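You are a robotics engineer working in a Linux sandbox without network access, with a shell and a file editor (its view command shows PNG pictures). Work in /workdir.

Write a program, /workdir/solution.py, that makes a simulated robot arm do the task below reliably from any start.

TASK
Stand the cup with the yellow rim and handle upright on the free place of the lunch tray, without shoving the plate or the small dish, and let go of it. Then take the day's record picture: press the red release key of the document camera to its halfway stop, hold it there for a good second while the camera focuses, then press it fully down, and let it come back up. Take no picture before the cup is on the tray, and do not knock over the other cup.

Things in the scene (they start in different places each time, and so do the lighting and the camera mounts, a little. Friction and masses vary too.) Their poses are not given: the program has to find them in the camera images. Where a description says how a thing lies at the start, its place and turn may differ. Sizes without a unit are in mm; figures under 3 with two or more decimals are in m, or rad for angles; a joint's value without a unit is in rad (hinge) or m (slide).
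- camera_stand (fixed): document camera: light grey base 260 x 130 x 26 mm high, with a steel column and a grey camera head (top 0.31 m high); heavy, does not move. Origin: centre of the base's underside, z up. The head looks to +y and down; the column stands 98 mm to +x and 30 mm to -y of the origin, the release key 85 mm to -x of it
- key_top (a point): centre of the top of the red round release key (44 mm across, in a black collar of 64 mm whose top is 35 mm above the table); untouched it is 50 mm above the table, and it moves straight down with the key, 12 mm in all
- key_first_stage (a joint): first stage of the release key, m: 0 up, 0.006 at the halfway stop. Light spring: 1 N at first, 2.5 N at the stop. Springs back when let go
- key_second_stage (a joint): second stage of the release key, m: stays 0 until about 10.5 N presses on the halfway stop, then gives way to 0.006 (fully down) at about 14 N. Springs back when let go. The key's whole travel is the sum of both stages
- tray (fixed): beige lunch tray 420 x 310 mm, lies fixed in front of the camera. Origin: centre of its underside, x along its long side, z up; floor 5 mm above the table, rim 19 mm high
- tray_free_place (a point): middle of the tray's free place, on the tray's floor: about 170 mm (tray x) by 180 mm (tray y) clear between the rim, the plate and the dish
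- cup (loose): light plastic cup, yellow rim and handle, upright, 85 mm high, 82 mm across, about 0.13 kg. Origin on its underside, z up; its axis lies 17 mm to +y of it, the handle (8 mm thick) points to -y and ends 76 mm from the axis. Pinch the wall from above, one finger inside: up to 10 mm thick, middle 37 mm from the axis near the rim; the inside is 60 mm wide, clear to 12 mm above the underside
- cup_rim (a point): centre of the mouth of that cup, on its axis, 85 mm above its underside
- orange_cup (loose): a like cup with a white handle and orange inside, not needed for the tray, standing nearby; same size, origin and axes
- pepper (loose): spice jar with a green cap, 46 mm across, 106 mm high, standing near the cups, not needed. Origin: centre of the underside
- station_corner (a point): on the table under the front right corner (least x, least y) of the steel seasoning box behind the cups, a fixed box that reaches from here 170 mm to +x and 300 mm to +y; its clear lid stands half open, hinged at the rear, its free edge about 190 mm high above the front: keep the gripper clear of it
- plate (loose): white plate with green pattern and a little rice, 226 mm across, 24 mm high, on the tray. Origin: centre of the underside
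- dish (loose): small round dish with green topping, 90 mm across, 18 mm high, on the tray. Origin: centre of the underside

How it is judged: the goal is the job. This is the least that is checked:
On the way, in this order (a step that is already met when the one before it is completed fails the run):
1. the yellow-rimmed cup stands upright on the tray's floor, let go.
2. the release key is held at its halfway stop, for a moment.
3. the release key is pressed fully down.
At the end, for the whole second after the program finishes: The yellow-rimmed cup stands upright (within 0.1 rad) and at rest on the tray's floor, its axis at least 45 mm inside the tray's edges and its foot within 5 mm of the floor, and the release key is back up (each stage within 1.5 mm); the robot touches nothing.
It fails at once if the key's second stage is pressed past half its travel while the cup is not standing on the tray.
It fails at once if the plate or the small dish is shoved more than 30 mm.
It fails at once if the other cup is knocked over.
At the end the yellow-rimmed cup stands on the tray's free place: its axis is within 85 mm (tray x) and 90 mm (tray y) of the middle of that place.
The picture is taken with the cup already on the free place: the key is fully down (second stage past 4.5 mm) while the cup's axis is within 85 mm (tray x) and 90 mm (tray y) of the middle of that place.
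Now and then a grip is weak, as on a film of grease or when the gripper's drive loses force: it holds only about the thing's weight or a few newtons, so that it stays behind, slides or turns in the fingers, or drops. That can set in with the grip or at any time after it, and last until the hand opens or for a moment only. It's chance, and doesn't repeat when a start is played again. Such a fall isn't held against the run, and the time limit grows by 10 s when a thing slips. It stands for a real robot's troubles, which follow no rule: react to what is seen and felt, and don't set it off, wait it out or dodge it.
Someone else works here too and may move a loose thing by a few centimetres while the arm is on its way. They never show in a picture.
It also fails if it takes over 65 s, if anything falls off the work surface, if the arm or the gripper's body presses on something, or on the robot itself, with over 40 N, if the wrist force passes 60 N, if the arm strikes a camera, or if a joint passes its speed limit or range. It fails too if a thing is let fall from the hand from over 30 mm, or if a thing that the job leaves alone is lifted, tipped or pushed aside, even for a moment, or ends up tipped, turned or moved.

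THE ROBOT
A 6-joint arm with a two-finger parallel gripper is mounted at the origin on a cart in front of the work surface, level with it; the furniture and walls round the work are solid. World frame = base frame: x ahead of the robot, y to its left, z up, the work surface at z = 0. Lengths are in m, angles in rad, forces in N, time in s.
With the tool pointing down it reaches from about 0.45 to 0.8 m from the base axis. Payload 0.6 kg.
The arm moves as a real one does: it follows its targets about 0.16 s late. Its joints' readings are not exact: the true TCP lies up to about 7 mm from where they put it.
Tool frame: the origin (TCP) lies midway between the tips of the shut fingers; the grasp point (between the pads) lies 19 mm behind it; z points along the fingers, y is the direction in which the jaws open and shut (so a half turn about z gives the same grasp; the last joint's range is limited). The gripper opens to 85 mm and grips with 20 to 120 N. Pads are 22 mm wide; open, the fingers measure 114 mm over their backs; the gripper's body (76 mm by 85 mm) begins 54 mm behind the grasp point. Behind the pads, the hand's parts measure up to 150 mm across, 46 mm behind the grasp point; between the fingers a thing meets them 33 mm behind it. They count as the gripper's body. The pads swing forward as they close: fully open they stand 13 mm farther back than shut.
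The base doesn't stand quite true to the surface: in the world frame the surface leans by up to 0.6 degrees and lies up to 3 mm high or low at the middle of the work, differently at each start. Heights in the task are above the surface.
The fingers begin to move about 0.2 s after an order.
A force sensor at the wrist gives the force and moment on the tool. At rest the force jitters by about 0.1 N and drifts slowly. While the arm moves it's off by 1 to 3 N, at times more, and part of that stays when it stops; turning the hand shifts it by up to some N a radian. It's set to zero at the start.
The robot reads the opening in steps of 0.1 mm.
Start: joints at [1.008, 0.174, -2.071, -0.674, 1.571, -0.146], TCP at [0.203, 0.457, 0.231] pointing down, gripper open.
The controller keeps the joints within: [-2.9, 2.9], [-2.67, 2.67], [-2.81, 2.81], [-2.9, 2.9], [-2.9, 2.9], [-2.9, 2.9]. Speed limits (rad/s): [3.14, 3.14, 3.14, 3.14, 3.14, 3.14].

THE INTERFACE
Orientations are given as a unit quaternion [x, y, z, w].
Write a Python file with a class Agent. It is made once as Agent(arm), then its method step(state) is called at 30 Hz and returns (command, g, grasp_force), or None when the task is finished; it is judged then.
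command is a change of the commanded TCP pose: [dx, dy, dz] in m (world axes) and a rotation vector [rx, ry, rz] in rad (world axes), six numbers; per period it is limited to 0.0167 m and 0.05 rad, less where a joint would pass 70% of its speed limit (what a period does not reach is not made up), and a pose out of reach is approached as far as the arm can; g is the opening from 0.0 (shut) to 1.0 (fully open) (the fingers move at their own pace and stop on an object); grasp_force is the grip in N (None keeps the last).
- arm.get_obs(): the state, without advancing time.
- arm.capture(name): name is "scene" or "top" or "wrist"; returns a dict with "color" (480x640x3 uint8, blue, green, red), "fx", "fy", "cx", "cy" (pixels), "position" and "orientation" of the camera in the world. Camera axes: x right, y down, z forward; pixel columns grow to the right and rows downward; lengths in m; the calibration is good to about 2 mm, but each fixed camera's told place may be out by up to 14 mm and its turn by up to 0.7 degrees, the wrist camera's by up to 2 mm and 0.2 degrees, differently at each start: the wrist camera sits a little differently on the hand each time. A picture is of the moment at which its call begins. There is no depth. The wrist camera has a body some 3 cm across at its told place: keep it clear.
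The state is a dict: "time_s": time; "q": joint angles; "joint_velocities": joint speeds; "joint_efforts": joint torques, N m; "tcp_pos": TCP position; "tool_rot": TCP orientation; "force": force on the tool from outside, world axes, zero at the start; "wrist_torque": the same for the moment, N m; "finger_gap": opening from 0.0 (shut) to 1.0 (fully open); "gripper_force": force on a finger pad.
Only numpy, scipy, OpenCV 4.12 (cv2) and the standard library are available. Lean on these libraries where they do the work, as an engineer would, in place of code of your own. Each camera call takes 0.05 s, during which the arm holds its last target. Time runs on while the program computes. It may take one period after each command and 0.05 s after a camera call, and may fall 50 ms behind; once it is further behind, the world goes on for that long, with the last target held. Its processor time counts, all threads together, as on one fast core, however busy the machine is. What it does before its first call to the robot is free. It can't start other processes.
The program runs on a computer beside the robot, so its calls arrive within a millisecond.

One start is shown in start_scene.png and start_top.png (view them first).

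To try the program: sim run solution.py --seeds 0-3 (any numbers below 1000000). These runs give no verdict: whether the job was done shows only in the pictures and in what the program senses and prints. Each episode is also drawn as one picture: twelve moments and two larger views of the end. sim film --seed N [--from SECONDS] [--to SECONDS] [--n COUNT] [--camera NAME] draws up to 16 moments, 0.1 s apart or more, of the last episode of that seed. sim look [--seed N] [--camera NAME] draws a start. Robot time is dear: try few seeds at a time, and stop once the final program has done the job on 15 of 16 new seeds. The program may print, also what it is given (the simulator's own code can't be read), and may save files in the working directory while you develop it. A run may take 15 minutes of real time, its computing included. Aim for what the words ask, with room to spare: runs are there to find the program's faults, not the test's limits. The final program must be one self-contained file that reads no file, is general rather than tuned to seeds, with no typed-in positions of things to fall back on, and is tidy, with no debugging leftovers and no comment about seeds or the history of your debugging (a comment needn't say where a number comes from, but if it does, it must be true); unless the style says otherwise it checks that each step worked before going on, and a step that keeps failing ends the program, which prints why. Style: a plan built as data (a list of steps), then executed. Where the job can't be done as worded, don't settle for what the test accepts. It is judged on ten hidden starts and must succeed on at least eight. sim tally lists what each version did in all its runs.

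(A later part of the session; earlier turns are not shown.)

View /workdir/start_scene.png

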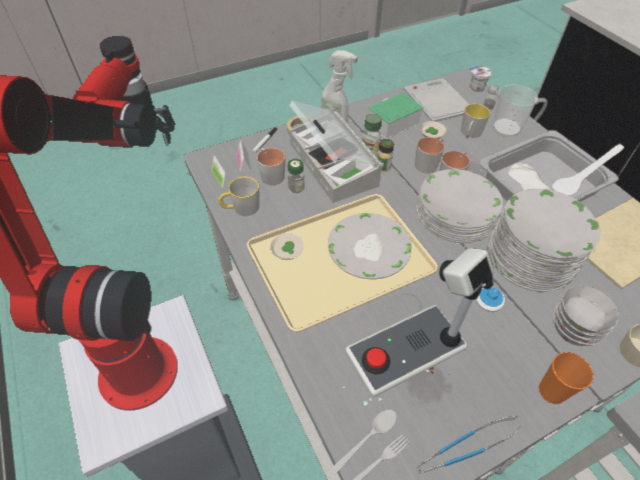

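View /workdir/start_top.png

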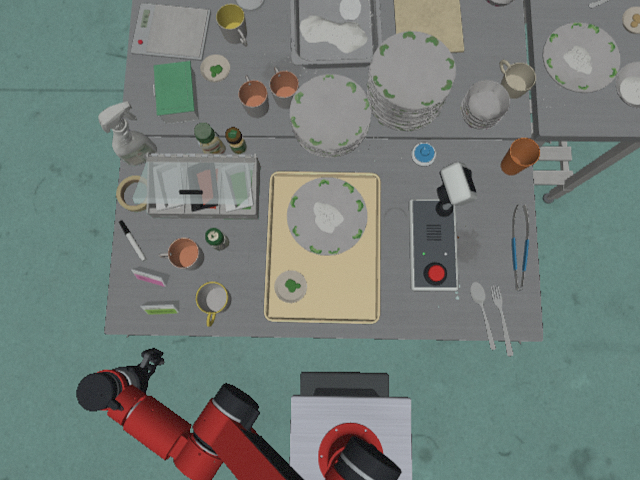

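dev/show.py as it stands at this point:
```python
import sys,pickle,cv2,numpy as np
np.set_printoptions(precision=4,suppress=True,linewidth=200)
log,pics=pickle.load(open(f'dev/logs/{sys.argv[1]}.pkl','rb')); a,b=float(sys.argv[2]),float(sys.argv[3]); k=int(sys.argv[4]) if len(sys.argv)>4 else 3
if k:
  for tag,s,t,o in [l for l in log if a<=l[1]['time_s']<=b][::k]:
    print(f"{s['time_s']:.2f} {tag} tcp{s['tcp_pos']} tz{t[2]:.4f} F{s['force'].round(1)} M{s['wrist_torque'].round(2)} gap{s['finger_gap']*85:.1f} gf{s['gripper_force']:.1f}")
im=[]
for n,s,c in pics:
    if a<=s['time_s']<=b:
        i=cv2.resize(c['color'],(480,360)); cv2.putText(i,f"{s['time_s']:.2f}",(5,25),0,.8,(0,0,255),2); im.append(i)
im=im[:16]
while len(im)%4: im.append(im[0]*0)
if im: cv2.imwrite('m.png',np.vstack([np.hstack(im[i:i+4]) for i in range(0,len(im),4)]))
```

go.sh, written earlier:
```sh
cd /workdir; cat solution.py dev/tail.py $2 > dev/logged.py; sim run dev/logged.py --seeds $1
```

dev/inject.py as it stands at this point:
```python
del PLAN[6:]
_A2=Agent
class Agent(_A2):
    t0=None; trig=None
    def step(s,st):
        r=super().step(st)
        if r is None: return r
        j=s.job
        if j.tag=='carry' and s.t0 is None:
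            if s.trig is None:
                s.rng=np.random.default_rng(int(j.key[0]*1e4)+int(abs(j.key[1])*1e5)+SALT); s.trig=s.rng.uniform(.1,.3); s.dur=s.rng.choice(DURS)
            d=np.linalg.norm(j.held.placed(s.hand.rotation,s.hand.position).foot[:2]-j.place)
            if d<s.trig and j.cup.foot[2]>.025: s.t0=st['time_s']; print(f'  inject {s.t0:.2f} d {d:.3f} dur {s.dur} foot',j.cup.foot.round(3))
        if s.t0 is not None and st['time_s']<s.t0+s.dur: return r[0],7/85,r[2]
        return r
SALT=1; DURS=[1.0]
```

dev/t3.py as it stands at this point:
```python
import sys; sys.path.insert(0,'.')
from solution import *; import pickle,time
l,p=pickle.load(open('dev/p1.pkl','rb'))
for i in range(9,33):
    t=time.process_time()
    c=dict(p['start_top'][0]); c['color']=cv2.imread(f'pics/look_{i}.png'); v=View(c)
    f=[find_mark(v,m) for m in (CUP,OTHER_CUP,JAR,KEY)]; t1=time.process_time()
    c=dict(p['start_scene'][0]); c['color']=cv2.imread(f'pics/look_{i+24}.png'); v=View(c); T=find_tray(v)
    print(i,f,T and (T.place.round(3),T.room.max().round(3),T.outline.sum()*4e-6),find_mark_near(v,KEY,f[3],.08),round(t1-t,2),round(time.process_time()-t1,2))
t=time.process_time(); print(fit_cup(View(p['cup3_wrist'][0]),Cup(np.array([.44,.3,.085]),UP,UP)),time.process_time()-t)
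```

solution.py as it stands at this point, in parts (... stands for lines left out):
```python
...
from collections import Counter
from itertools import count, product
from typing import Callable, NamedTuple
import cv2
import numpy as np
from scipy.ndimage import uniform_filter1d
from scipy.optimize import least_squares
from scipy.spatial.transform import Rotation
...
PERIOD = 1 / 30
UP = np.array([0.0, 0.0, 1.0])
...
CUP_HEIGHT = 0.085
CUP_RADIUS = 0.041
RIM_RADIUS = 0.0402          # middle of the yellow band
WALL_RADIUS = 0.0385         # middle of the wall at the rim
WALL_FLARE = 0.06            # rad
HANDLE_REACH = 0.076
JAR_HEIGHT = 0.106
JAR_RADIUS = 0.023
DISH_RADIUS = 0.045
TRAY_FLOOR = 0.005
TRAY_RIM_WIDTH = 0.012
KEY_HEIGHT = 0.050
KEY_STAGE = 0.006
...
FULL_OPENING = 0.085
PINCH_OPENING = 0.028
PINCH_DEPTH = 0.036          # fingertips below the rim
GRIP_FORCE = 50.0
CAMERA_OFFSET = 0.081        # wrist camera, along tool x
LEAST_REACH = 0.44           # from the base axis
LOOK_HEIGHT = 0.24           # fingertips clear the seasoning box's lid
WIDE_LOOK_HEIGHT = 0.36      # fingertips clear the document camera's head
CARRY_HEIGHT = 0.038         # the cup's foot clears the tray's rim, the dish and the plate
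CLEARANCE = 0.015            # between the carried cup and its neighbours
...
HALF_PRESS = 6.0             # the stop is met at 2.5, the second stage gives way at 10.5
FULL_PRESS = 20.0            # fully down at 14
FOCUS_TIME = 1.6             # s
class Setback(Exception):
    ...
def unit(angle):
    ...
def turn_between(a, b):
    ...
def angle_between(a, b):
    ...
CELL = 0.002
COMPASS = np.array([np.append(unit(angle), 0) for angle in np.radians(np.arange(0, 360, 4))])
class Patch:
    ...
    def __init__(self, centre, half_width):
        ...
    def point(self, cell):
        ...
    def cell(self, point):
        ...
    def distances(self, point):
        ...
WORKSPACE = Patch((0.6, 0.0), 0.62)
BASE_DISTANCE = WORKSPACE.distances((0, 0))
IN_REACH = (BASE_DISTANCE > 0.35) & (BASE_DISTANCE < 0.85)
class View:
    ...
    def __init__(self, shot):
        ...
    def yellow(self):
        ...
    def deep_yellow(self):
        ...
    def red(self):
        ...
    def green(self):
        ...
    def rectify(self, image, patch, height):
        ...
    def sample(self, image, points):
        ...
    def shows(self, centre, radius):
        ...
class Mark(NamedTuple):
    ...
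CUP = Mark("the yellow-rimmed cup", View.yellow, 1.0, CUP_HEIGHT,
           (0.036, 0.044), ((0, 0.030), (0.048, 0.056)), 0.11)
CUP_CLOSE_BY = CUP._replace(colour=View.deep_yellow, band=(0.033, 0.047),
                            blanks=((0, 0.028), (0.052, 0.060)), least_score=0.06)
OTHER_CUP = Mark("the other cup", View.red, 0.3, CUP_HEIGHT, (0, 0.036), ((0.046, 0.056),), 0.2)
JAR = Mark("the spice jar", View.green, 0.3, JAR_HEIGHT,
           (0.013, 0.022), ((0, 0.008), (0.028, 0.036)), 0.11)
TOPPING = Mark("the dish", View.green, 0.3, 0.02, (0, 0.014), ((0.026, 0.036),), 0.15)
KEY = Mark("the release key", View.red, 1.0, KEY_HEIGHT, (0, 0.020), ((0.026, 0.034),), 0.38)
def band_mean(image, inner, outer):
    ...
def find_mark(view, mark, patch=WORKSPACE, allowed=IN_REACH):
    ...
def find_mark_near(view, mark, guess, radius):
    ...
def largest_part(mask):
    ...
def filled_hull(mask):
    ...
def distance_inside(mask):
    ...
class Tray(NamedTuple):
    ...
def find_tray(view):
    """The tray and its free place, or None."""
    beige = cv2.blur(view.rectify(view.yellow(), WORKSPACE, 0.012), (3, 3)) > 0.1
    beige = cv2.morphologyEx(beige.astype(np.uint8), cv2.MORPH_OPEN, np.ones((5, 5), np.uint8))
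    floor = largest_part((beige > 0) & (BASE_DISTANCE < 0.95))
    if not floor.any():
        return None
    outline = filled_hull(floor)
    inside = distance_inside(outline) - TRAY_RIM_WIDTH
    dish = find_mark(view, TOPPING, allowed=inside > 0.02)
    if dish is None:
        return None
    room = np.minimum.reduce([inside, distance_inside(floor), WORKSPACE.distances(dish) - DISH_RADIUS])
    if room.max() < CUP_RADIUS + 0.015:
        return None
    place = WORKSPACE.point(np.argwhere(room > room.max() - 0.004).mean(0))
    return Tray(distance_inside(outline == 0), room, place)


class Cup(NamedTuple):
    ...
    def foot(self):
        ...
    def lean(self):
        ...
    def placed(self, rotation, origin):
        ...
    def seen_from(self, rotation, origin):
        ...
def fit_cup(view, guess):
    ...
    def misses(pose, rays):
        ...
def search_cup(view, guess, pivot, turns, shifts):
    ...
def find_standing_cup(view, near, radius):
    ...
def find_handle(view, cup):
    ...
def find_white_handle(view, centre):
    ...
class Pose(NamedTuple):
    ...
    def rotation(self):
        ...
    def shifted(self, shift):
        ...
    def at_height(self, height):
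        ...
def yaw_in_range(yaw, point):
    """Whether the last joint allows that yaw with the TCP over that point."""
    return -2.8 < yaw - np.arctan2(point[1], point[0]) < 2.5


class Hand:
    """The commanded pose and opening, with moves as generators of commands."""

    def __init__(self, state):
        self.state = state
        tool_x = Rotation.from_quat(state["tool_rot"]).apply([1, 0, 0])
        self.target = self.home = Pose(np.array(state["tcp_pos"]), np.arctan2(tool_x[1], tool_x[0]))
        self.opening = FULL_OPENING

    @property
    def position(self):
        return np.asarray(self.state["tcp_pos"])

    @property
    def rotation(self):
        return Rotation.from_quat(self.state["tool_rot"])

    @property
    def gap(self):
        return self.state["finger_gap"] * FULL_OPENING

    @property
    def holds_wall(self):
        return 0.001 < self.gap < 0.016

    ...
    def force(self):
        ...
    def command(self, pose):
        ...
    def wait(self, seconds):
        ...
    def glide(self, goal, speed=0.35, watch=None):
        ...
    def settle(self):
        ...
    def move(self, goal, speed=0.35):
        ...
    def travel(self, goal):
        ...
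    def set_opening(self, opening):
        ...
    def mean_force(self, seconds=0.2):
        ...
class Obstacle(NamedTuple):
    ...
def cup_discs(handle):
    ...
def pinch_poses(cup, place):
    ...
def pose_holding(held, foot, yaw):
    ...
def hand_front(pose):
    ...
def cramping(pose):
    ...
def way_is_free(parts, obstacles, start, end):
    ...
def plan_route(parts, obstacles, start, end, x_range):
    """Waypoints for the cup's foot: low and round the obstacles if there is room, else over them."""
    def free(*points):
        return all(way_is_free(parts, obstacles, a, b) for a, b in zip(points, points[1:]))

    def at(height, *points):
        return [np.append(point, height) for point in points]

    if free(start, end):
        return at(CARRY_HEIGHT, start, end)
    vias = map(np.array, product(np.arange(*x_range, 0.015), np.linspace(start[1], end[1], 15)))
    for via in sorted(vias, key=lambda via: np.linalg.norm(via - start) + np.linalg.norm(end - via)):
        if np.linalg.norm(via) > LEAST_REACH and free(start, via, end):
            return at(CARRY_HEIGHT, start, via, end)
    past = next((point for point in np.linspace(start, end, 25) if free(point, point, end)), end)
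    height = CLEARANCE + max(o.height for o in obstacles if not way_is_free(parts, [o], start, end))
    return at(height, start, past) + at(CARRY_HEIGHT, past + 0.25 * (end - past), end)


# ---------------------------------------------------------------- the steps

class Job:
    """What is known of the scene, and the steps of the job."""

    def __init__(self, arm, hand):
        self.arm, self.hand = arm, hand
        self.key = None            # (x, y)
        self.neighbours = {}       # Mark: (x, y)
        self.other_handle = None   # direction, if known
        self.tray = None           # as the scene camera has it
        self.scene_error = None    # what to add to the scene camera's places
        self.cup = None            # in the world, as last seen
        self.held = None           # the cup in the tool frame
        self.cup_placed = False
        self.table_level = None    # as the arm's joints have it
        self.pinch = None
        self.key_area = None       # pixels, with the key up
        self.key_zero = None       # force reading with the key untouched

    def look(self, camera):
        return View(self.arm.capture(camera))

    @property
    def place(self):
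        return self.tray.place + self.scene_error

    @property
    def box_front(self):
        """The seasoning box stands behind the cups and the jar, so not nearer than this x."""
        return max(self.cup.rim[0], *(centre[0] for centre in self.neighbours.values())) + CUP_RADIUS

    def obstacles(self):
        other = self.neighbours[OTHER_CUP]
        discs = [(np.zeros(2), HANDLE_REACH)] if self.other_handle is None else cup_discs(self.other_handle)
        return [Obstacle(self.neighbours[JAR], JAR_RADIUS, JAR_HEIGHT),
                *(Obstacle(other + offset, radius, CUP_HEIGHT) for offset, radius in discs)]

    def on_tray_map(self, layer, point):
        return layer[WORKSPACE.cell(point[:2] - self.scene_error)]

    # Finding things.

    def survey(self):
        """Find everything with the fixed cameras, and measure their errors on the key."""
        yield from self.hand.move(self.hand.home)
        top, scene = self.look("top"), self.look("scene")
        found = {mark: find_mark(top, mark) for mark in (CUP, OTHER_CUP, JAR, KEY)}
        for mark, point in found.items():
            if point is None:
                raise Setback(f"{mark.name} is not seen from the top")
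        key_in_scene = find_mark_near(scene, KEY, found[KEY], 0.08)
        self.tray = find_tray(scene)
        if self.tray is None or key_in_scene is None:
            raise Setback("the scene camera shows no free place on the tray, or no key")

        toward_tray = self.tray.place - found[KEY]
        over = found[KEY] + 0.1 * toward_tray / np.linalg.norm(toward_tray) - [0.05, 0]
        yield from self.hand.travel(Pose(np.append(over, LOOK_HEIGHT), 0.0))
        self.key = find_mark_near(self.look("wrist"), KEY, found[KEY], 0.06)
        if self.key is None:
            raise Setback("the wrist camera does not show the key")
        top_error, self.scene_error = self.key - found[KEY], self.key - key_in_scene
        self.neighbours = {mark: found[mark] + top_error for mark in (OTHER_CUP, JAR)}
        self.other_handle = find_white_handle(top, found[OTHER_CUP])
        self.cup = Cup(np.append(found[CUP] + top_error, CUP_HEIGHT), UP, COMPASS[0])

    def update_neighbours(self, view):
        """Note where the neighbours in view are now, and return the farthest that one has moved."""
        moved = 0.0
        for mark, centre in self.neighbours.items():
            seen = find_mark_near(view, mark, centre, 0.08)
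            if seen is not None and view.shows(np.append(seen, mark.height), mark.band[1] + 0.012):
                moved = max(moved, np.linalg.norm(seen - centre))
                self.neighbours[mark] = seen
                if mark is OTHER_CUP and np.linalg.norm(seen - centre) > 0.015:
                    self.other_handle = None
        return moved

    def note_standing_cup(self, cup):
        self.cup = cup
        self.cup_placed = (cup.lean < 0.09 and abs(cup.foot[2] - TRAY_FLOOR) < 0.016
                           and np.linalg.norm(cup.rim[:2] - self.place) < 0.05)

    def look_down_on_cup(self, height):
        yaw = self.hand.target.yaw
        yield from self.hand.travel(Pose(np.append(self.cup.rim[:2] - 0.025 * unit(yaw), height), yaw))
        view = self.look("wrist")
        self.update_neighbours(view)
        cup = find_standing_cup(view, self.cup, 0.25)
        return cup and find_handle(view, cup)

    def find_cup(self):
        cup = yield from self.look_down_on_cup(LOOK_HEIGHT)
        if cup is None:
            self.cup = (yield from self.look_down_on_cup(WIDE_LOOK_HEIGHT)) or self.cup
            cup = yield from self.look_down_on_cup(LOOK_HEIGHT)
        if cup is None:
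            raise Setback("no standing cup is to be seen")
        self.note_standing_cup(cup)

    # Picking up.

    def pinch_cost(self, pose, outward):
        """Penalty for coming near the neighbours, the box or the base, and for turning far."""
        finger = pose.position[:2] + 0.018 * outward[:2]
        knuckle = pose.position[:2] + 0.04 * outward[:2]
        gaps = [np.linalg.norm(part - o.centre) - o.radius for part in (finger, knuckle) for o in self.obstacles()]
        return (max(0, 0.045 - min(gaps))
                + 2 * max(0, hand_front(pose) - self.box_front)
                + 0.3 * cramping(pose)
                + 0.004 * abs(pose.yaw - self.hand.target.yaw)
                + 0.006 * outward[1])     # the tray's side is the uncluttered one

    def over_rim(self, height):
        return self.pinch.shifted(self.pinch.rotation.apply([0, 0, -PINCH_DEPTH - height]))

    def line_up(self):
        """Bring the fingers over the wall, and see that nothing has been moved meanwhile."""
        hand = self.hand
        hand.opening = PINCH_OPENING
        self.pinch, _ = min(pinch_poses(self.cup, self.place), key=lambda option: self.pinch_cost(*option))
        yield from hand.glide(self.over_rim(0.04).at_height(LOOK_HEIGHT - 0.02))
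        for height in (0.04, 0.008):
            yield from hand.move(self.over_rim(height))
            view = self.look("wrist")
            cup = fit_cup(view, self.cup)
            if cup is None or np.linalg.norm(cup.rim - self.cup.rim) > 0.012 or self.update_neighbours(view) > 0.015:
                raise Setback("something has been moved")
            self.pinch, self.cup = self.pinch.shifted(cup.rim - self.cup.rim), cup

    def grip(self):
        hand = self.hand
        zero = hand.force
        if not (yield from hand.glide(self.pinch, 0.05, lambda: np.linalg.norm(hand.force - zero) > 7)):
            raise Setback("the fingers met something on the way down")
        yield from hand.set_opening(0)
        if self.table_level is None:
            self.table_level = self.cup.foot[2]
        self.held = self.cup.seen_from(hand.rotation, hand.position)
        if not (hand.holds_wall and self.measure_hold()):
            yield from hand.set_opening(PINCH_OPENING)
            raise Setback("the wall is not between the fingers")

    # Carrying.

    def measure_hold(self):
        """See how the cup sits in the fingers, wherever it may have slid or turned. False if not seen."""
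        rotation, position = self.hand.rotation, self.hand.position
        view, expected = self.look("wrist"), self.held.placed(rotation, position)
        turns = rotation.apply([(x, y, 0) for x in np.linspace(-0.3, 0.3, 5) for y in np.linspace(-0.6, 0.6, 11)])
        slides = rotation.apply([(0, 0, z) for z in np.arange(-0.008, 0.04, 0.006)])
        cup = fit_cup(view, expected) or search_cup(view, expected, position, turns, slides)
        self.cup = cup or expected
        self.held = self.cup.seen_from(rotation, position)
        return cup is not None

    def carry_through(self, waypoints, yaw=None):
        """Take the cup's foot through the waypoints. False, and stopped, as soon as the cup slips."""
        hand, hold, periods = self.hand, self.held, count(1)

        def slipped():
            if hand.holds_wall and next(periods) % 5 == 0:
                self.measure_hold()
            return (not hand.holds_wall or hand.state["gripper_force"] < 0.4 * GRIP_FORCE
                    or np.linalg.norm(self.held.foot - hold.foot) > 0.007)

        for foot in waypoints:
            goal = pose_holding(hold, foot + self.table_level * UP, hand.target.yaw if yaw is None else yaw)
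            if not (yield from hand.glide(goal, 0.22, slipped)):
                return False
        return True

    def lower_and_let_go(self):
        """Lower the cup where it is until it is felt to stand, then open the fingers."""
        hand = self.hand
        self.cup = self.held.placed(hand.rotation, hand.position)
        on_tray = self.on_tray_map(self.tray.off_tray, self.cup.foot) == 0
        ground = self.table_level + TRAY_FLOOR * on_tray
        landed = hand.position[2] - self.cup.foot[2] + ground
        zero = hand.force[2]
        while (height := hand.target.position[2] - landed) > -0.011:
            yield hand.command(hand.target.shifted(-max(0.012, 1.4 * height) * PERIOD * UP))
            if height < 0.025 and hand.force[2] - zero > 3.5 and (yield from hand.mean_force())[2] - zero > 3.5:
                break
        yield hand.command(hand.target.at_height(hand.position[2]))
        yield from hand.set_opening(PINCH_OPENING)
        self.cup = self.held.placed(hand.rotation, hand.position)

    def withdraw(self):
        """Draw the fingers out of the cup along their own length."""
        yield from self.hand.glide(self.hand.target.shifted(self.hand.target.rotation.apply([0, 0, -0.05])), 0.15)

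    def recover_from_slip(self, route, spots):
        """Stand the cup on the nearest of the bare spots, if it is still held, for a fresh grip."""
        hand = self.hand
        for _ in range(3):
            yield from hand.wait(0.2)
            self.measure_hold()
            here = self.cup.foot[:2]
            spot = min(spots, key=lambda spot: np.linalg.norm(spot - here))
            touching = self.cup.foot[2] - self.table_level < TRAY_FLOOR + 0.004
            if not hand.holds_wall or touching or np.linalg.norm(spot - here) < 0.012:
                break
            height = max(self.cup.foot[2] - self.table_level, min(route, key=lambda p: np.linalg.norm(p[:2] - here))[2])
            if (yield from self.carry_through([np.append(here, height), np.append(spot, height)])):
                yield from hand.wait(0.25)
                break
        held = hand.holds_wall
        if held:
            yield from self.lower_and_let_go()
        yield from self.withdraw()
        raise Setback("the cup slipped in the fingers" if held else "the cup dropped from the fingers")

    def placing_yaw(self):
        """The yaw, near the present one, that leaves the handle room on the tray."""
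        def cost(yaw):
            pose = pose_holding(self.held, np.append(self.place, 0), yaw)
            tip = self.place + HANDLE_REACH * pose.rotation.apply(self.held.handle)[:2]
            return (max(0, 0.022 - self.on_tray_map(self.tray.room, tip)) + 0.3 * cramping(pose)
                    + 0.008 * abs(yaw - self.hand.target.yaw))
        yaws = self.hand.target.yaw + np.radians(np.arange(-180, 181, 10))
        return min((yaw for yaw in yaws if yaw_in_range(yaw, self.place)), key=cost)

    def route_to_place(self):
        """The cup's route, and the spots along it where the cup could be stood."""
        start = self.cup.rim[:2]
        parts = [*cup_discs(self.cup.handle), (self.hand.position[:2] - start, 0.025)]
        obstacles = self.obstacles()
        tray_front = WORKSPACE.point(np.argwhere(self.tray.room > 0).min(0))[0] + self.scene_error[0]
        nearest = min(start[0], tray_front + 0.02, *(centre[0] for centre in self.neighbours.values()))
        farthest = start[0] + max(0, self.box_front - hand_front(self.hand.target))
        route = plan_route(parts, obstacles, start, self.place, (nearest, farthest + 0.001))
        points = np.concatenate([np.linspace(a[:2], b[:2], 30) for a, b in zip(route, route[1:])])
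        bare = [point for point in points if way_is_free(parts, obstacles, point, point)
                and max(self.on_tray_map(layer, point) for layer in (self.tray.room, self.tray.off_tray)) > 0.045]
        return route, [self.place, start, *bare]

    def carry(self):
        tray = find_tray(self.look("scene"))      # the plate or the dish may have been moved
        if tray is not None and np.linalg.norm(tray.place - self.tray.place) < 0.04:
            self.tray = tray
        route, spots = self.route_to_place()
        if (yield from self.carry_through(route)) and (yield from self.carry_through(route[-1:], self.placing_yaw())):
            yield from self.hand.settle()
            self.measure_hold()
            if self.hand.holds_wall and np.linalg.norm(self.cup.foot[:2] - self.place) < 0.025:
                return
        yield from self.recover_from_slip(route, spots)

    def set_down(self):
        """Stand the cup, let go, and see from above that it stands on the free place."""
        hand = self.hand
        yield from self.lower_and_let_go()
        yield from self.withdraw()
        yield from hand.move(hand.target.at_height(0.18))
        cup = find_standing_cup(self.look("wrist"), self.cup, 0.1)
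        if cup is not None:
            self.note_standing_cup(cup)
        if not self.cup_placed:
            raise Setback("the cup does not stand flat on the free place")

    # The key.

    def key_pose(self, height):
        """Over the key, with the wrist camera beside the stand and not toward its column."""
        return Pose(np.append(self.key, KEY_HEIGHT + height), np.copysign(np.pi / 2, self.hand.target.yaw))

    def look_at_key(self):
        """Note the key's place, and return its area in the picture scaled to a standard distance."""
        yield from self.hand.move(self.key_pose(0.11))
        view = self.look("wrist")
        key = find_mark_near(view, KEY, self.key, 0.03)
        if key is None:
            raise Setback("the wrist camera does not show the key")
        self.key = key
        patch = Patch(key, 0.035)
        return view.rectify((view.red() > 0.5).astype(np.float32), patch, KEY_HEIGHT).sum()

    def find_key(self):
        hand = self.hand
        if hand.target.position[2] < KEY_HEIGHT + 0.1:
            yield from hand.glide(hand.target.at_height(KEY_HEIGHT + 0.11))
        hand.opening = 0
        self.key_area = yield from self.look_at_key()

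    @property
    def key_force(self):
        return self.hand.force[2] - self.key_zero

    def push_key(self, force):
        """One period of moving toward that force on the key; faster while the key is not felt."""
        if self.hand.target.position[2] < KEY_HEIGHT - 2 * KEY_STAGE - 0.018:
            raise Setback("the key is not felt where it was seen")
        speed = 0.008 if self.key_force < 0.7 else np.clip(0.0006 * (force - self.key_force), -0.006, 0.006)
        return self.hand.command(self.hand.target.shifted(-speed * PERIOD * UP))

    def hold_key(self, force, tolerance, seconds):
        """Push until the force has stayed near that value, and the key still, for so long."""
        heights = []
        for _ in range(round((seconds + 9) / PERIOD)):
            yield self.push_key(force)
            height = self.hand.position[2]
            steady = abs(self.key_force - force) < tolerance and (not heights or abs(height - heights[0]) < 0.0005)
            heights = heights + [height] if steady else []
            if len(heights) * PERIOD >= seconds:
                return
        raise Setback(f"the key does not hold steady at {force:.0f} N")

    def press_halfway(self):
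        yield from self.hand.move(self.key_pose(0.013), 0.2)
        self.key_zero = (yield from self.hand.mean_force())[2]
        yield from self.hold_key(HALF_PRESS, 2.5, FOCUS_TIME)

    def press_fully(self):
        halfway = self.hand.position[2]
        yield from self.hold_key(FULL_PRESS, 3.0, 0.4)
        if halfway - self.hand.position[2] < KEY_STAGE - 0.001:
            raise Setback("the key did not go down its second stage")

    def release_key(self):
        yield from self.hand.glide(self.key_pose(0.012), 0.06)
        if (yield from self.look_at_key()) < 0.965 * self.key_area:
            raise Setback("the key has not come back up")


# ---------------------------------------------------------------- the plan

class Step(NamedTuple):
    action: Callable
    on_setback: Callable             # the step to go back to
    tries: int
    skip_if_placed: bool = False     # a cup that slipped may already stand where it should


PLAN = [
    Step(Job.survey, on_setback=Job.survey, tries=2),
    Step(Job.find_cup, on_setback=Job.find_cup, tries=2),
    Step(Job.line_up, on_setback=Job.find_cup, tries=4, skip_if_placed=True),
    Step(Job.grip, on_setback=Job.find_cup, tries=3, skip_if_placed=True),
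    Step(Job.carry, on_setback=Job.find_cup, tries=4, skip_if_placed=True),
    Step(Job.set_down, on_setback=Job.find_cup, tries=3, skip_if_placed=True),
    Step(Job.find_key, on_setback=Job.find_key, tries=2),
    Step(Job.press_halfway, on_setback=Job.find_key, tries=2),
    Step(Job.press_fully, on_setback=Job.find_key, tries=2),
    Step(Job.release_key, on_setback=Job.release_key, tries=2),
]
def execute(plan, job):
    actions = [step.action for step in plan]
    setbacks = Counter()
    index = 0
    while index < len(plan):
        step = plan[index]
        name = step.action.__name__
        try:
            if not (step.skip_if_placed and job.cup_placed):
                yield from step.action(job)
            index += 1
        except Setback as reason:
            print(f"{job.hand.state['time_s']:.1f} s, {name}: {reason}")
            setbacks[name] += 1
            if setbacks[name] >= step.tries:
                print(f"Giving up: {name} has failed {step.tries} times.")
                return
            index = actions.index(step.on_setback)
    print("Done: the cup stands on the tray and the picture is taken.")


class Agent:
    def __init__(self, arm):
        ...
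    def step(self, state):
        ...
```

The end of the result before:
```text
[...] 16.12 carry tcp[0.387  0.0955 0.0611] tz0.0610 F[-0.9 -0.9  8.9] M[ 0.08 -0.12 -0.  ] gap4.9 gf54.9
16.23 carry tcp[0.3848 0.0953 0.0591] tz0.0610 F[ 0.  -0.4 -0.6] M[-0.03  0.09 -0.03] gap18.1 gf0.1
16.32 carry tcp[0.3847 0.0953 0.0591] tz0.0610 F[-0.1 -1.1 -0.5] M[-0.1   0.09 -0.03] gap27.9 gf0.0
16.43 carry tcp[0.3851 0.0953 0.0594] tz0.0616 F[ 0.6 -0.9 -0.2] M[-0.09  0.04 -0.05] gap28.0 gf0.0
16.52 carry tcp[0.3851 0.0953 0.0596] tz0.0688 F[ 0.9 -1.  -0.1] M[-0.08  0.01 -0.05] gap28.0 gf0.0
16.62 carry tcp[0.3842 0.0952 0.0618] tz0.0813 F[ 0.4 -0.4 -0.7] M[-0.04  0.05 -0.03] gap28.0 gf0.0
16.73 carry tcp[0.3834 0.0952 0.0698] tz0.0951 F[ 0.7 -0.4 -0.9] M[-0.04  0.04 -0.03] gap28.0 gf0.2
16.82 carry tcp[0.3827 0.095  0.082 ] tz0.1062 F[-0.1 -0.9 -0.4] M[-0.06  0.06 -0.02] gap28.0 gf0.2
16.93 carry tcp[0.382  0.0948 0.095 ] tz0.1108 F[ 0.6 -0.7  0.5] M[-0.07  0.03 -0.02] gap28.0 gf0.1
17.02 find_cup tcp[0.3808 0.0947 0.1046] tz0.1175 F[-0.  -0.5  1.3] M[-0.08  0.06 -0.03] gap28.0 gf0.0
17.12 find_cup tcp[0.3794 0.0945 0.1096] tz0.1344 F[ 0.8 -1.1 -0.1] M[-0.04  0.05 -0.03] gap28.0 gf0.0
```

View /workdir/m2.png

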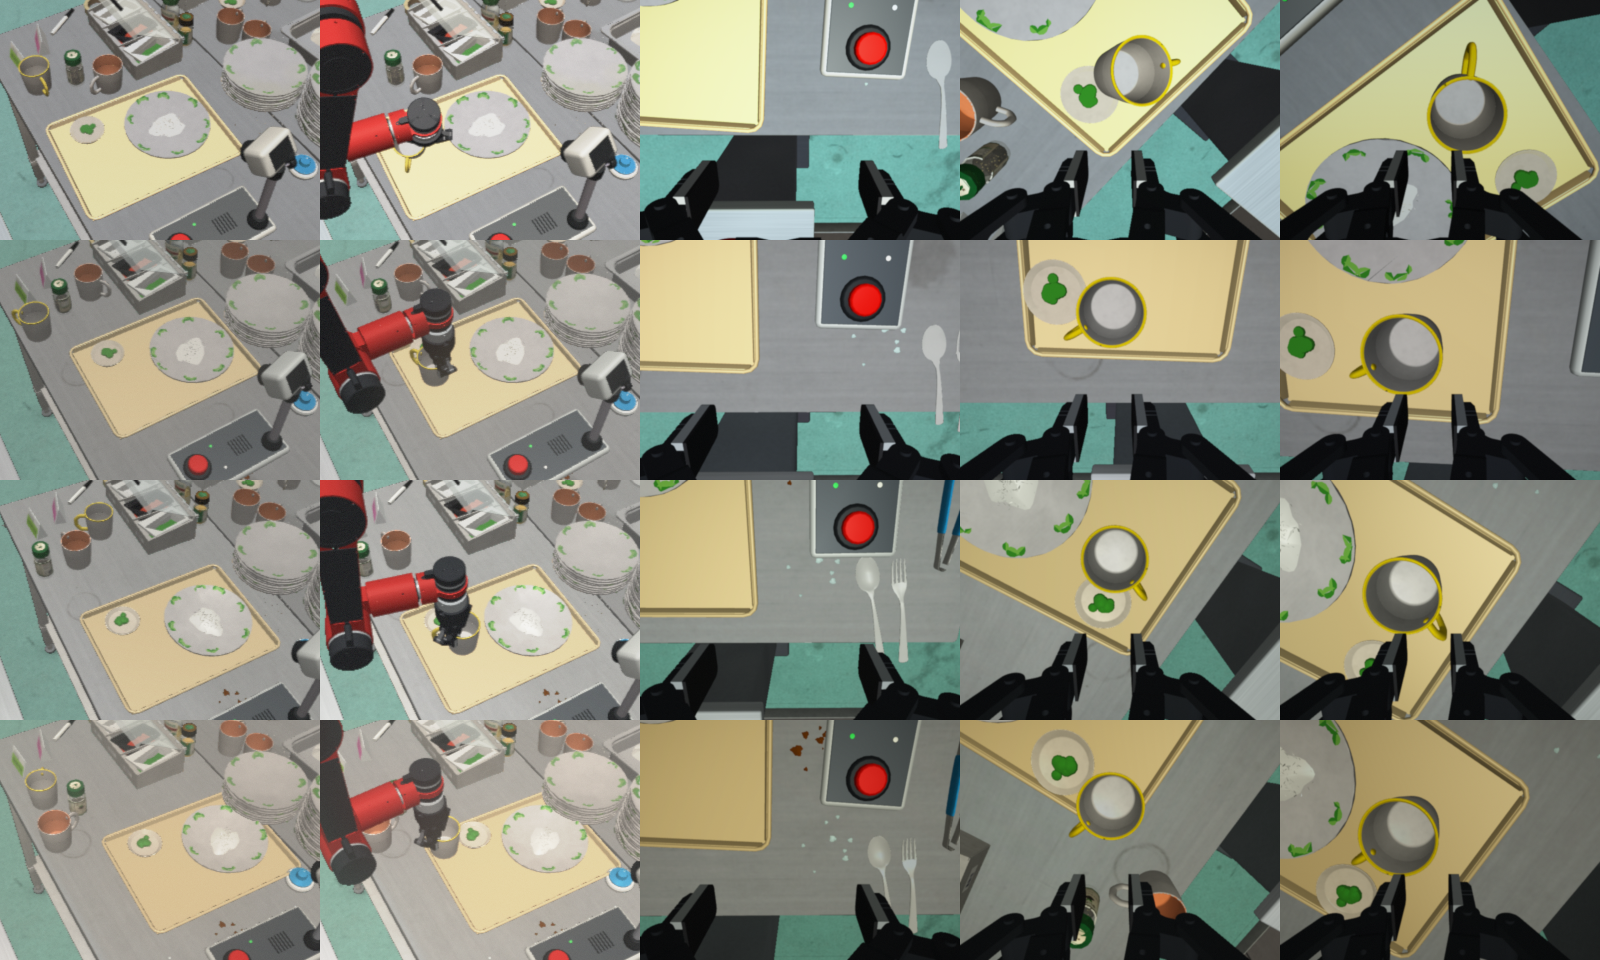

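```bash
cd /workdir; python3 - <<'E'
exec(open('dev/ed.py').read())
sub("        hand, hold, periods = self.hand, self.held, count(1)\n","        hand, hold, periods = self.hand, self.held, count(1)\n        least_force = 0.4 * GRIP_FORCE if hand.pad_force > 0.8 * GRIP_FORCE else -np.inf\n")
sub('''hand.state["gripper_force"] < 0.4 * GRIP_FORCE
                    or''','''hand.pad_force < least_force
                    or''')
sub("as soon as the cup slips.","if it slips or the grip weakens.")
sub('''    @property
    def holds_wall''','''    @property
    def pad_force(self):
        return self.state["gripper_force"]

    @property
    def holds_wall''')
sub("        if tray is not None and np.linalg.norm(tray.place - self.tray.place) < 0.04:\n            self.tray = tray",
"        if tray is not None and np.sum(tray.room > 0) > 0.96 * np.sum(self.tray.room > 0):   # not hidden by the arm\n            self.tray = tray")
E
cat > dev/t8.py <<'E'
import sys,glob; sys.path.insert(0,'.')
from solution import *; import pickle
seen=set()
for f in sorted(glob.glob('dev/logs/*.pkl')):
    log,pics=pickle.load(open(f,'rb')); key=round(pics[0][2]['fx'],3)
    w=[(s,c) for k,s,c in pics if k=='wrist' and .17<s['tcp_pos'][2]<.2]
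    if key in seen or not w: continue
    seen.add(key); y=View(w[-1][1]).yellow(); e=cv2.erode(y,np.ones((3,3))); big=cv2.erode(y,np.ones((21,21)))
    sc=[View(c) for k,s,c in pics if k=='scene']; T=[find_tray(v) for v in sc[:2]]
    yy=sc[0].rectify(sc[0].yellow(),WORKSPACE,.012)
    print(f[-12:],'tray',big.max().round(2),np.percentile(y[y<.55],99).round(2),'rim',np.percentile(e[e>.5],[10,50]).round(2),'| scene tray',np.percentile(yy[T[0].room>.01],[1,50]).round(2),[t and (int((t.room>0).sum()),t.place.round(3).tolist()) for t in T])
E
python3 dev/t8.py
sed -i 's/^SALT=1; DURS=\[1.0\]/SALT=2; DURS=[.5]/; s#7/85#16/85#' dev/inject.py; bash dev/go.sh 1-4,6,10 dev/inject.py| grep -v "key area"
```

```text
15163268.pkl tray 0.23 0.25 rim [0.55 0.66] | scene tray [0.15 0.16] [(17439, [0.542, -0.042]), (17468, [0.542, -0.042])]
seed 1: ran (21.96 s, 0.23 s of it while the program computed)
  peaks (forces smoothed over 0.04 s; joint_speed as a share of its limit): {'wrist_N': 8.81, 'joint_speed': 0.43}
  printed:
      route [[0.403, 0.238, 0.038], [0.474, -0.037, 0.038]]
      inject 12.98 d 0.131 dur 0.5 foot [0.437 0.105 0.034]
    18.8 s, carry: the cup slipped in the fingers
    Done: the cup stands on the tray and the picture is taken.
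    log /workdir/dev/logs/16155583.pkl err [-0.006  0.01 ]
seed 2: ran (34.01 s, 0.14 s of it while the program computed)
  peaks (forces smoothed over 0.04 s; joint_speed as a share of its limit): {'wrist_N': 10.89, 'joint_speed': 0.31}; upsets: ['cup was moved 19 mm at 7.9 s']
  printed:
    8.8 s, line_up: something has been moved
      route [[0.411, 0.394, 0.1], [0.457, 0.198, 0.1], [0.471, 0.14, 0.038], [0.512, -0.035, 0.038]]
      inject 17.66 d 0.267 dur 0.5 foot [0.447 0.237 0.095]
    19.1 s, carry: the cup dropped from the fingers
      route [[0.463, 0.215, 0.038], [0.512, -0.035, 0.038]]
    Done: the cup stands on the tray and the picture is taken.
    log /workdir/dev/logs/16166192.pkl err [ 0.008 -0.004]
seed 3: ran (42.86 s, 0.14 s of it while the program computed)
  peaks (forces smoothed over 0.04 s; joint_speed as a share of its limit): {'wrist_N': 14.24, 'joint_speed': 0.47}; upsets: ['cup was moved 25 mm at 6.9 s']
  printed:
      route [[0.53, 0.441, 0.1], [0.497, 0.192, 0.1], [0.489, 0.13, 0.038], [0.464, -0.057, 0.038]]
      inject 16.57 d 0.234 dur 0.5 foot [0.498 0.188 0.09 ]
    18.2 s, carry: the cup dropped from the fingers
      route [[0.491, 0.103, 0.038], [0.466, -0.067, 0.038]]
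    28.6 s, carry: the cup slipped in the fingers
      route [[0.491, 0.102, 0.038], [0.466, -0.067, 0.038]]
    Done: the cup stands on the tray and the picture is taken.
    log /workdir/dev/logs/16182632.pkl err [0.002 0.008]
seed 4: ran (32.24 s, 0.14 s of it while the program computed)
  peaks (forces smoothed over 0.04 s; joint_speed as a share of its limit): {'wrist_N': 10.98, 'joint_speed': 0.29}
  printed:
      route [[0.514, 0.257, 0.038], [0.548, -0.028, 0.038]]
      inject 12.39 d 0.251 dur 0.5 foot [0.516 0.239 0.033]
    18.0 s, carry: the cup slipped in the fingers
      route [[0.517, 0.238, 0.038], [0.547, -0.031, 0.038]]
    Done: the cup stands on the tray and the picture is taken.
    log /workdir/dev/logs/16163760.pkl err [0.008 0.004]
seed 6: ran (31.72 s, 0.14 s of it while the program computed)
  peaks (forces smoothed over 0.04 s; joint_speed as a share of its limit): {'wrist_N': 9.52, 'joint_speed': 0.53}
  printed:
      route [[0.355, 0.356, 0.038], [0.489, 0.048, 0.038]]
      inject 13.16 d 0.193 dur 0.5 foot [0.406 0.239 0.039]
    18.8 s, carry: the cup slipped in the fingers
      route [[0.47, 0.097, 0.038], [0.489, 0.048, 0.038]]
    Done: the cup stands on the tray and the picture is taken.
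    log /workdir/dev/logs/16188678.pkl err [-0.008 -0.006]
seed 10: ran (23.81 s, 0.14 s of it while the program computed)
  peaks (forces smoothed over 0.04 s; joint_speed as a share of its limit): {'wrist_N': 2.77, 'joint_speed': 0.39}
  printed:
      route [[0.384, 0.359, 0.121], [0.473, 0.139, 0.121], [0.492, 0.092, 0.038], [0.548, -0.048, 0.038]]
      inject 15.31 d 0.256 dur 0.5 foot [0.446 0.207 0.119]
    16.9 s, carry: the cup dropped from the fingers
    19.9 s, find_cup: no standing cup is to be seen
    22.5 s, find_cup: no standing cup is to be seen
    Giving up: find_cup has failed 2 times.
    log /workdir/dev/logs/16184761.pkl err [-0.008  0.   ]
seed 1 drawn, picture: /workdir/pics/film_40_1.png
seed 2 drawn, picture: /workdir/pics/film_40_2.png
seed 3 drawn, picture: /workdir/pics/film_40_3.png
seed 4 drawn, picture: /workdir/pics/film_40_4.png
seed 6 drawn, picture: /workdir/pics/film_40_6.png
seed 10 drawn, picture: /workdir/pics/film_40_10.png
6 run
```

```bash
cd /workdir; sed -i "s/key=round(pics\[0\]\[2\]\['fx'\],3)/key=round(pics[0][2]['position'][0],5)/" dev/t8.py; python3 dev/t8.py; python3 dev/show.py 16184761 15 23 0
```

View /workdir/m.png

```text
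15163268.pkl tray 0.23 0.25 rim [0.55 0.66] | scene tray [0.15 0.16] [(17439, [0.542, -0.042]), (17468, [0.542, -0.042])]
15687258.pkl tray 0.63 0.27 rim [0.55 0.67] | scene tray [0.17 0.18] [(17192, [0.54, -0.032]), (17142, [0.54, -0.032])]
15690480.pkl tray 0.28 0.25 rim [0.53 0.63] | scene tray [0.16 0.17] [(17769, [0.48, -0.047]), (17795, [0.48, -0.047])]
15700282.pkl tray 0.25 0.26 rim [0.55 0.68] | scene tray [0.13 0.15] [(17507, [0.504, -0.031]), (17491, [0.504, -0.031])]
15725464.pkl tray 0.26 0.25 rim [0.56 0.7 ] | scene tray [0.16 0.17] [(17425, [0.462, -0.065]), (17400, [0.462, -0.065])]
15804575.pkl tray 0.24 0.25 rim [0.55 0.7 ] | scene tray [0.16 0.17] [(18444, [0.497, 0.054]), (18456, [0.497, 0.054])]
15806382.pkl tray 0.26 0.27 rim [0.55 0.7 ] | scene tray [0.17 0.18] [(18277, [0.504, 0.024]), (18255, [0.504, 0.024])]
15811974.pkl tray 0.28 0.29 rim [0.55 0.71] | scene tray [0.19 0.2 ] [(18330, [0.419, 0.025]), (18308, [0.419, 0.025])]
15813890.pkl tray 0.27 0.28 rim [0.54 0.67] | scene tray [0.16 0.17] [(17383, [0.499, -0.019]), (17399, [0.499, -0.019])]
15851156.pkl tray 0.57 0.25 rim [0.55 0.69] | scene tray [0.16 0.17] [(17703, [0.504, -0.022]), (17658, [0.504, -0.022])]
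15851278.pkl tray 0.39 0.25 rim [0.55 0.68] | scene tray [0.15 0.16] [(17193, [0.469, -0.081]), (17221, [0.469, -0.081])]
15853246.pkl tray 0.24 0.26 rim [0.52 0.6 ] | scene tray [0.17 0.18] [(18482, [0.507, -0.036]), (18468, [0.507, -0.036])]
15867703.pkl tray 0.24 0.25 rim [0.55 0.69] | scene tray [0.15 0.16] [(17521, [0.556, -0.048]), (17534, [0.556, -0.048])]
```

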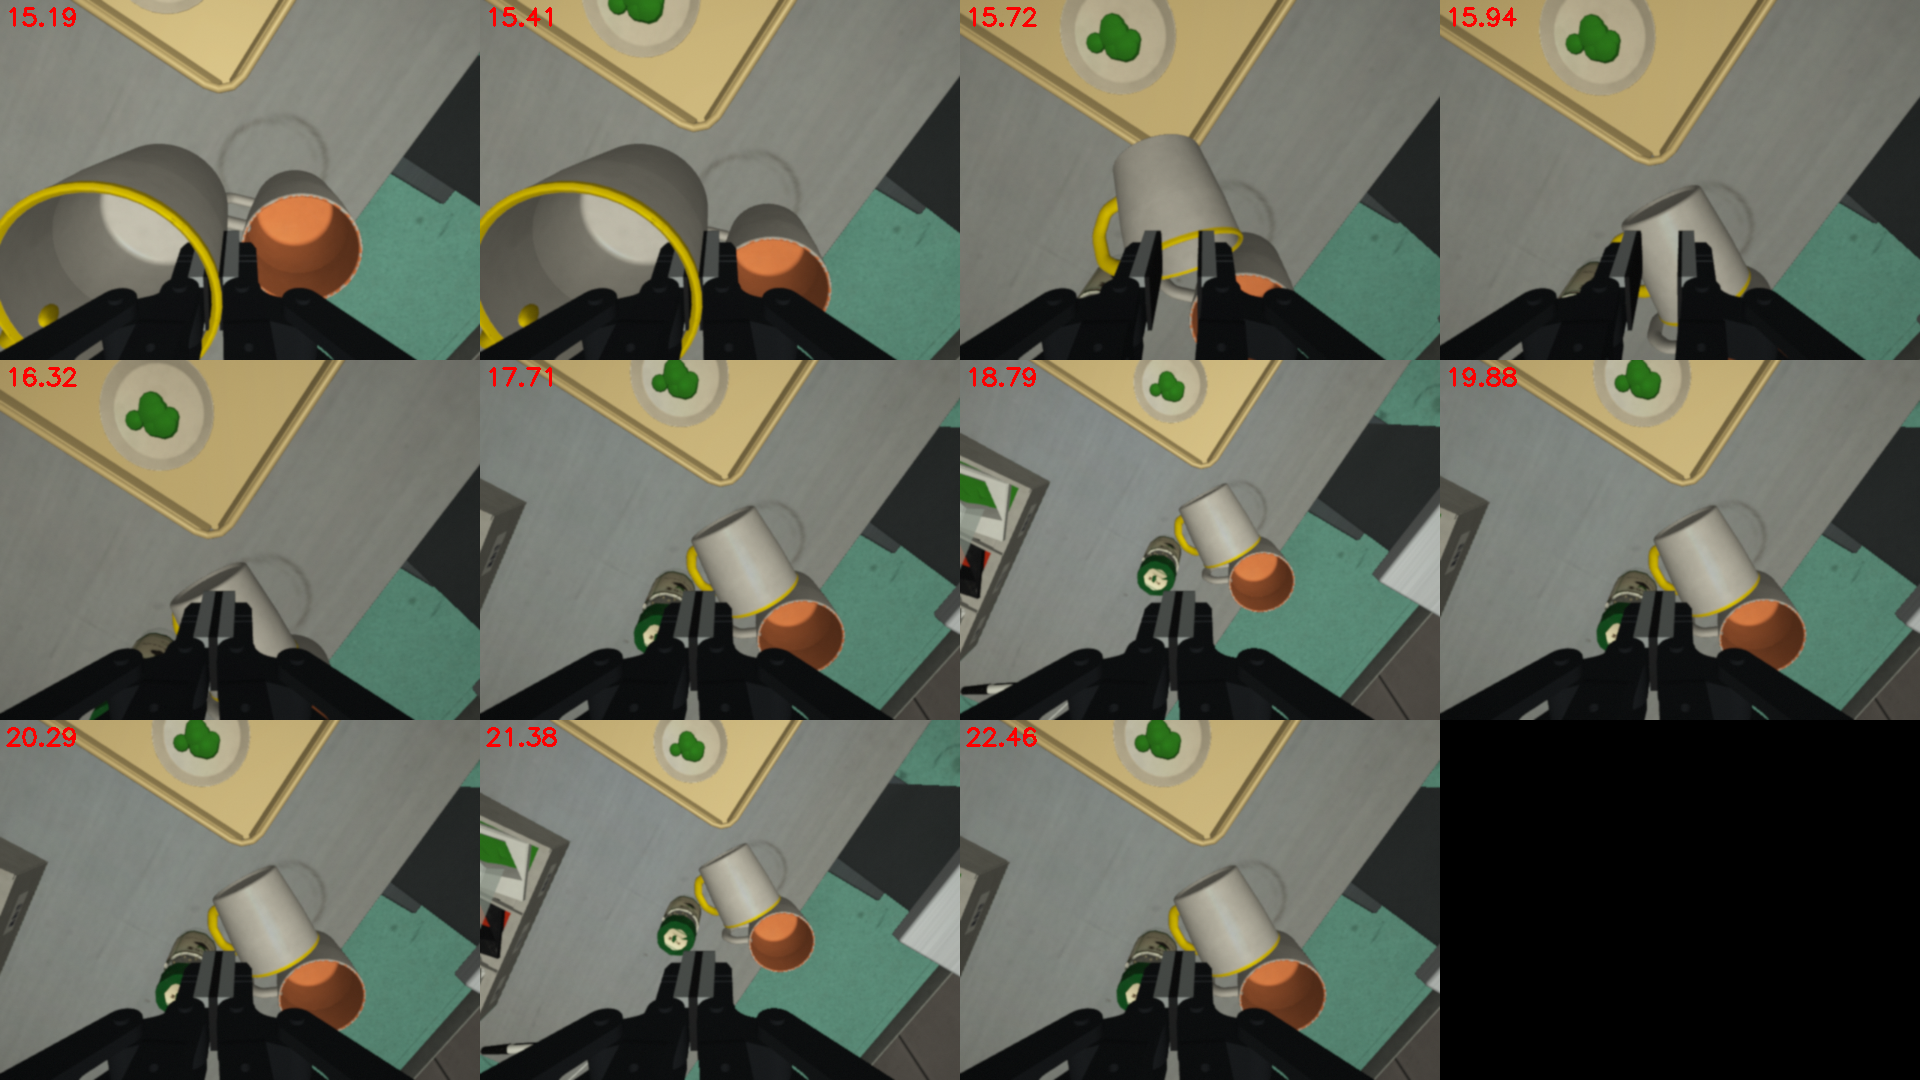

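```bash
cd /workdir; python3 - <<'E'
exec(open('dev/ed.py').read())
between("        cup = yield from self.look_down_on_cup(LOOK_HEIGHT)\n        if cup is None:\n            self.cup","        if cup is None:\n            raise Setback(\"no standing cup is to be","""        cup = ((yield from self.look_down_on_cup(LOOK_HEIGHT))
               or (yield from self.look_down_on_cup(WIDE_LOOK_HEIGHT)))
""")
between("        self.cup_placed = (cup.lean","    def look_down_on_cup","""        self.cup_placed = (self.table_level is not None and cup.lean < 0.09
                           and abs(cup.foot[2] - self.table_level - TRAY_FLOOR) < 0.012
                           and np.linalg.norm(cup.rim[:2] - self.place) < 0.035)

""")
sub("2 * KEY_STAGE - 0.018","2 * KEY_STAGE - 0.024")
sub("(seconds + 9)","(seconds + 11)")
sub("if height < 0.025 and hand.force[2] - zero > 3.5 and (yield from hand.mean_force())[2] - zero > 3.5:\n                break",
"if height < PINCH_DEPTH and hand.force[2] - zero > 3.5:\n                if (yield from hand.mean_force())[2] - zero > 3.5:    # still felt at rest\n                    break")
sub('''failed {step.tries} times.")
''','''failed {step.tries} times.")
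                yield from job.hand.glide(job.hand.target.at_height(LOOK_HEIGHT))
''')
sub("(3, 3)) > 0.1","(3, 3)) > 0.085")
E
mkdir -p dev/st; for s in $(seq 30 89); do for c in top scene; do f=$(sim look --seed $s --camera $c | awk '{print $2}'); mv $f dev/st/${c}_$s.png; done; done
cat > dev/t9.py <<'E'
import sys,glob; sys.path.insert(0,'.')
from solution import *; import pickle
l,p=pickle.load(open('dev/p1.pkl','rb'))
def sc(v,mark,allowed=IN_REACH):
    colour = np.clip(v.rectify(mark.colour(v), WORKSPACE, mark.height), 0, mark.ceiling)
    s = np.where(allowed, band_mean(colour, *mark.band) - np.max([band_mean(colour, *r) for r in mark.blanks], axis=0), 0)
    b=np.unravel_index(s.argmax(),s.shape); return s[b], s[WORKSPACE.distances(WORKSPACE.point(b))>.06].max()
A=[]
for i in range(30,90):
    c=dict(p['start_top'][0]); c['color']=cv2.imread(f'dev/st/top_{i}.png'); v=View(c)
    r=[x for m in (CUP,OTHER_CUP,JAR,KEY) for x in sc(v,m)]
    c=dict(p['start_scene'][0]); c['color']=cv2.imread(f'dev/st/scene_{i}.png'); v=View(c); T=find_tray(v)
    if T is None: print(i,'no tray'); continue
    yy=v.rectify(v.yellow(),WORKSPACE,.012)
    r+=[*sc(v,KEY),*sc(v,TOPPING,distance_inside(T.off_tray==0)>.032),T.room.max(),(T.off_tray==0).sum()*4e-6,np.percentile(yy[T.room>.01],1)]; A.append(r)
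A=np.array(A); np.set_printoptions(precision=3,suppress=True,linewidth=200)
print('cup,2nd,other,2nd,jar,2nd,key,2nd,scenekey,2nd,topping,2nd,room,area,beige'); print(A.min(0)); print(np.median(A,0)); print(A.max(0)); print(A.argmin(0)+30,A.argmax(0)+30)
for f in sorted(glob.glob('dev/logs/*.pkl')):
    log,_=pickle.load(open(f,'rb')); h=[s for t,s,*_ in log if t=='press_halfway']; u=[s for t,s,*_ in log if t=='press_fully']
    if not u: continue
    F=np.array([s['force'][2] for s in h]); z=np.array([s['tcp_pos'][2] for s in h])
    print(f[-12:],'half peak %.1f end %.1f  time>3.5N %.2f  dz in hold %.2f mm  second stage %.1f mm'%(F.max(),F[-1],(F>3.5).sum()/30,np.ptp(z[F>3.5])*1e3,(z[-1]-u[-1]['tcp_pos'][2])*1e3))
E
python3 dev/t9.py
```

```text
78 no tray
cup,2nd,other,2nd,jar,2nd,key,2nd,scenekey,2nd,topping,2nd,room,area,beige
[0.175 0.036 0.255 0.132 0.136 0.061 0.466 0.25  0.572 0.112 0.206 0.109 0.086 0.122 0.136]
[0.207 0.057 0.286 0.177 0.215 0.077 0.63  0.312 0.66  0.155 0.291 0.144 0.091 0.135 0.161]
[0.231 0.075 0.298 0.186 0.229 0.084 0.668 0.398 0.689 0.283 0.296 0.197 0.097 0.146 0.188]
[78 85 78 48 71 54 71 78 55 84 48 41 37 72 61] [51 83 43 80 53 74 67 51 70 86 78 35 35 87 51]
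15163268.pkl half peak 8.1 end 6.4  time>3.5N 2.83  dz in hold 0.11 mm  second stage 6.4 mm
15687258.pkl half peak 7.0 end 6.8  time>3.5N 1.57  dz in hold 0.10 mm  second stage 6.4 mm
15690480.pkl half peak 7.0 end 6.7  time>3.5N 1.57  dz in hold 0.10 mm  second stage 6.4 mm
15700282.pkl half peak 6.9 end 6.6  time>3.5N 1.57  dz in hold 0.10 mm  second stage 6.4 mm
15725464.pkl half peak 6.3 end 6.3  time>3.5N 1.53  dz in hold 0.09 mm  second stage 6.4 mm
15804575.pkl half peak 7.1 end 7.1  time>3.5N 1.57  dz in hold 0.08 mm  second stage 6.4 mm
15806382.pkl half peak 6.8 end 6.6  time>3.5N 1.57  dz in hold 0.10 mm  second stage 6.4 mm
15811974.pkl half peak 7.3 end 5.9  time>3.5N 1.57  dz in hold 0.11 mm  second stage 6.4 mm
15813890.pkl half peak 6.9 end 6.6  time>3.5N 1.57  dz in hold 0.10 mm  second stage 6.4 mm
15851156.pkl half peak 7.1 end 6.7  time>3.5N 1.57  dz in hold 0.08 mm  second stage 6.4 mm
15851278.pkl half peak 7.0 end 6.9  time>3.5N 1.57  dz in hold 0.08 mm  second stage 6.4 mm
15853246.pkl half peak 6.2 end 5.9  time>3.5N 1.53  dz in hold 0.08 mm  second stage 6.4 mm
15867703.pkl half peak 6.4 end 6.1  time>3.5N 1.53  dz in hold 0.10 mm  second stage 6.4 mm
```

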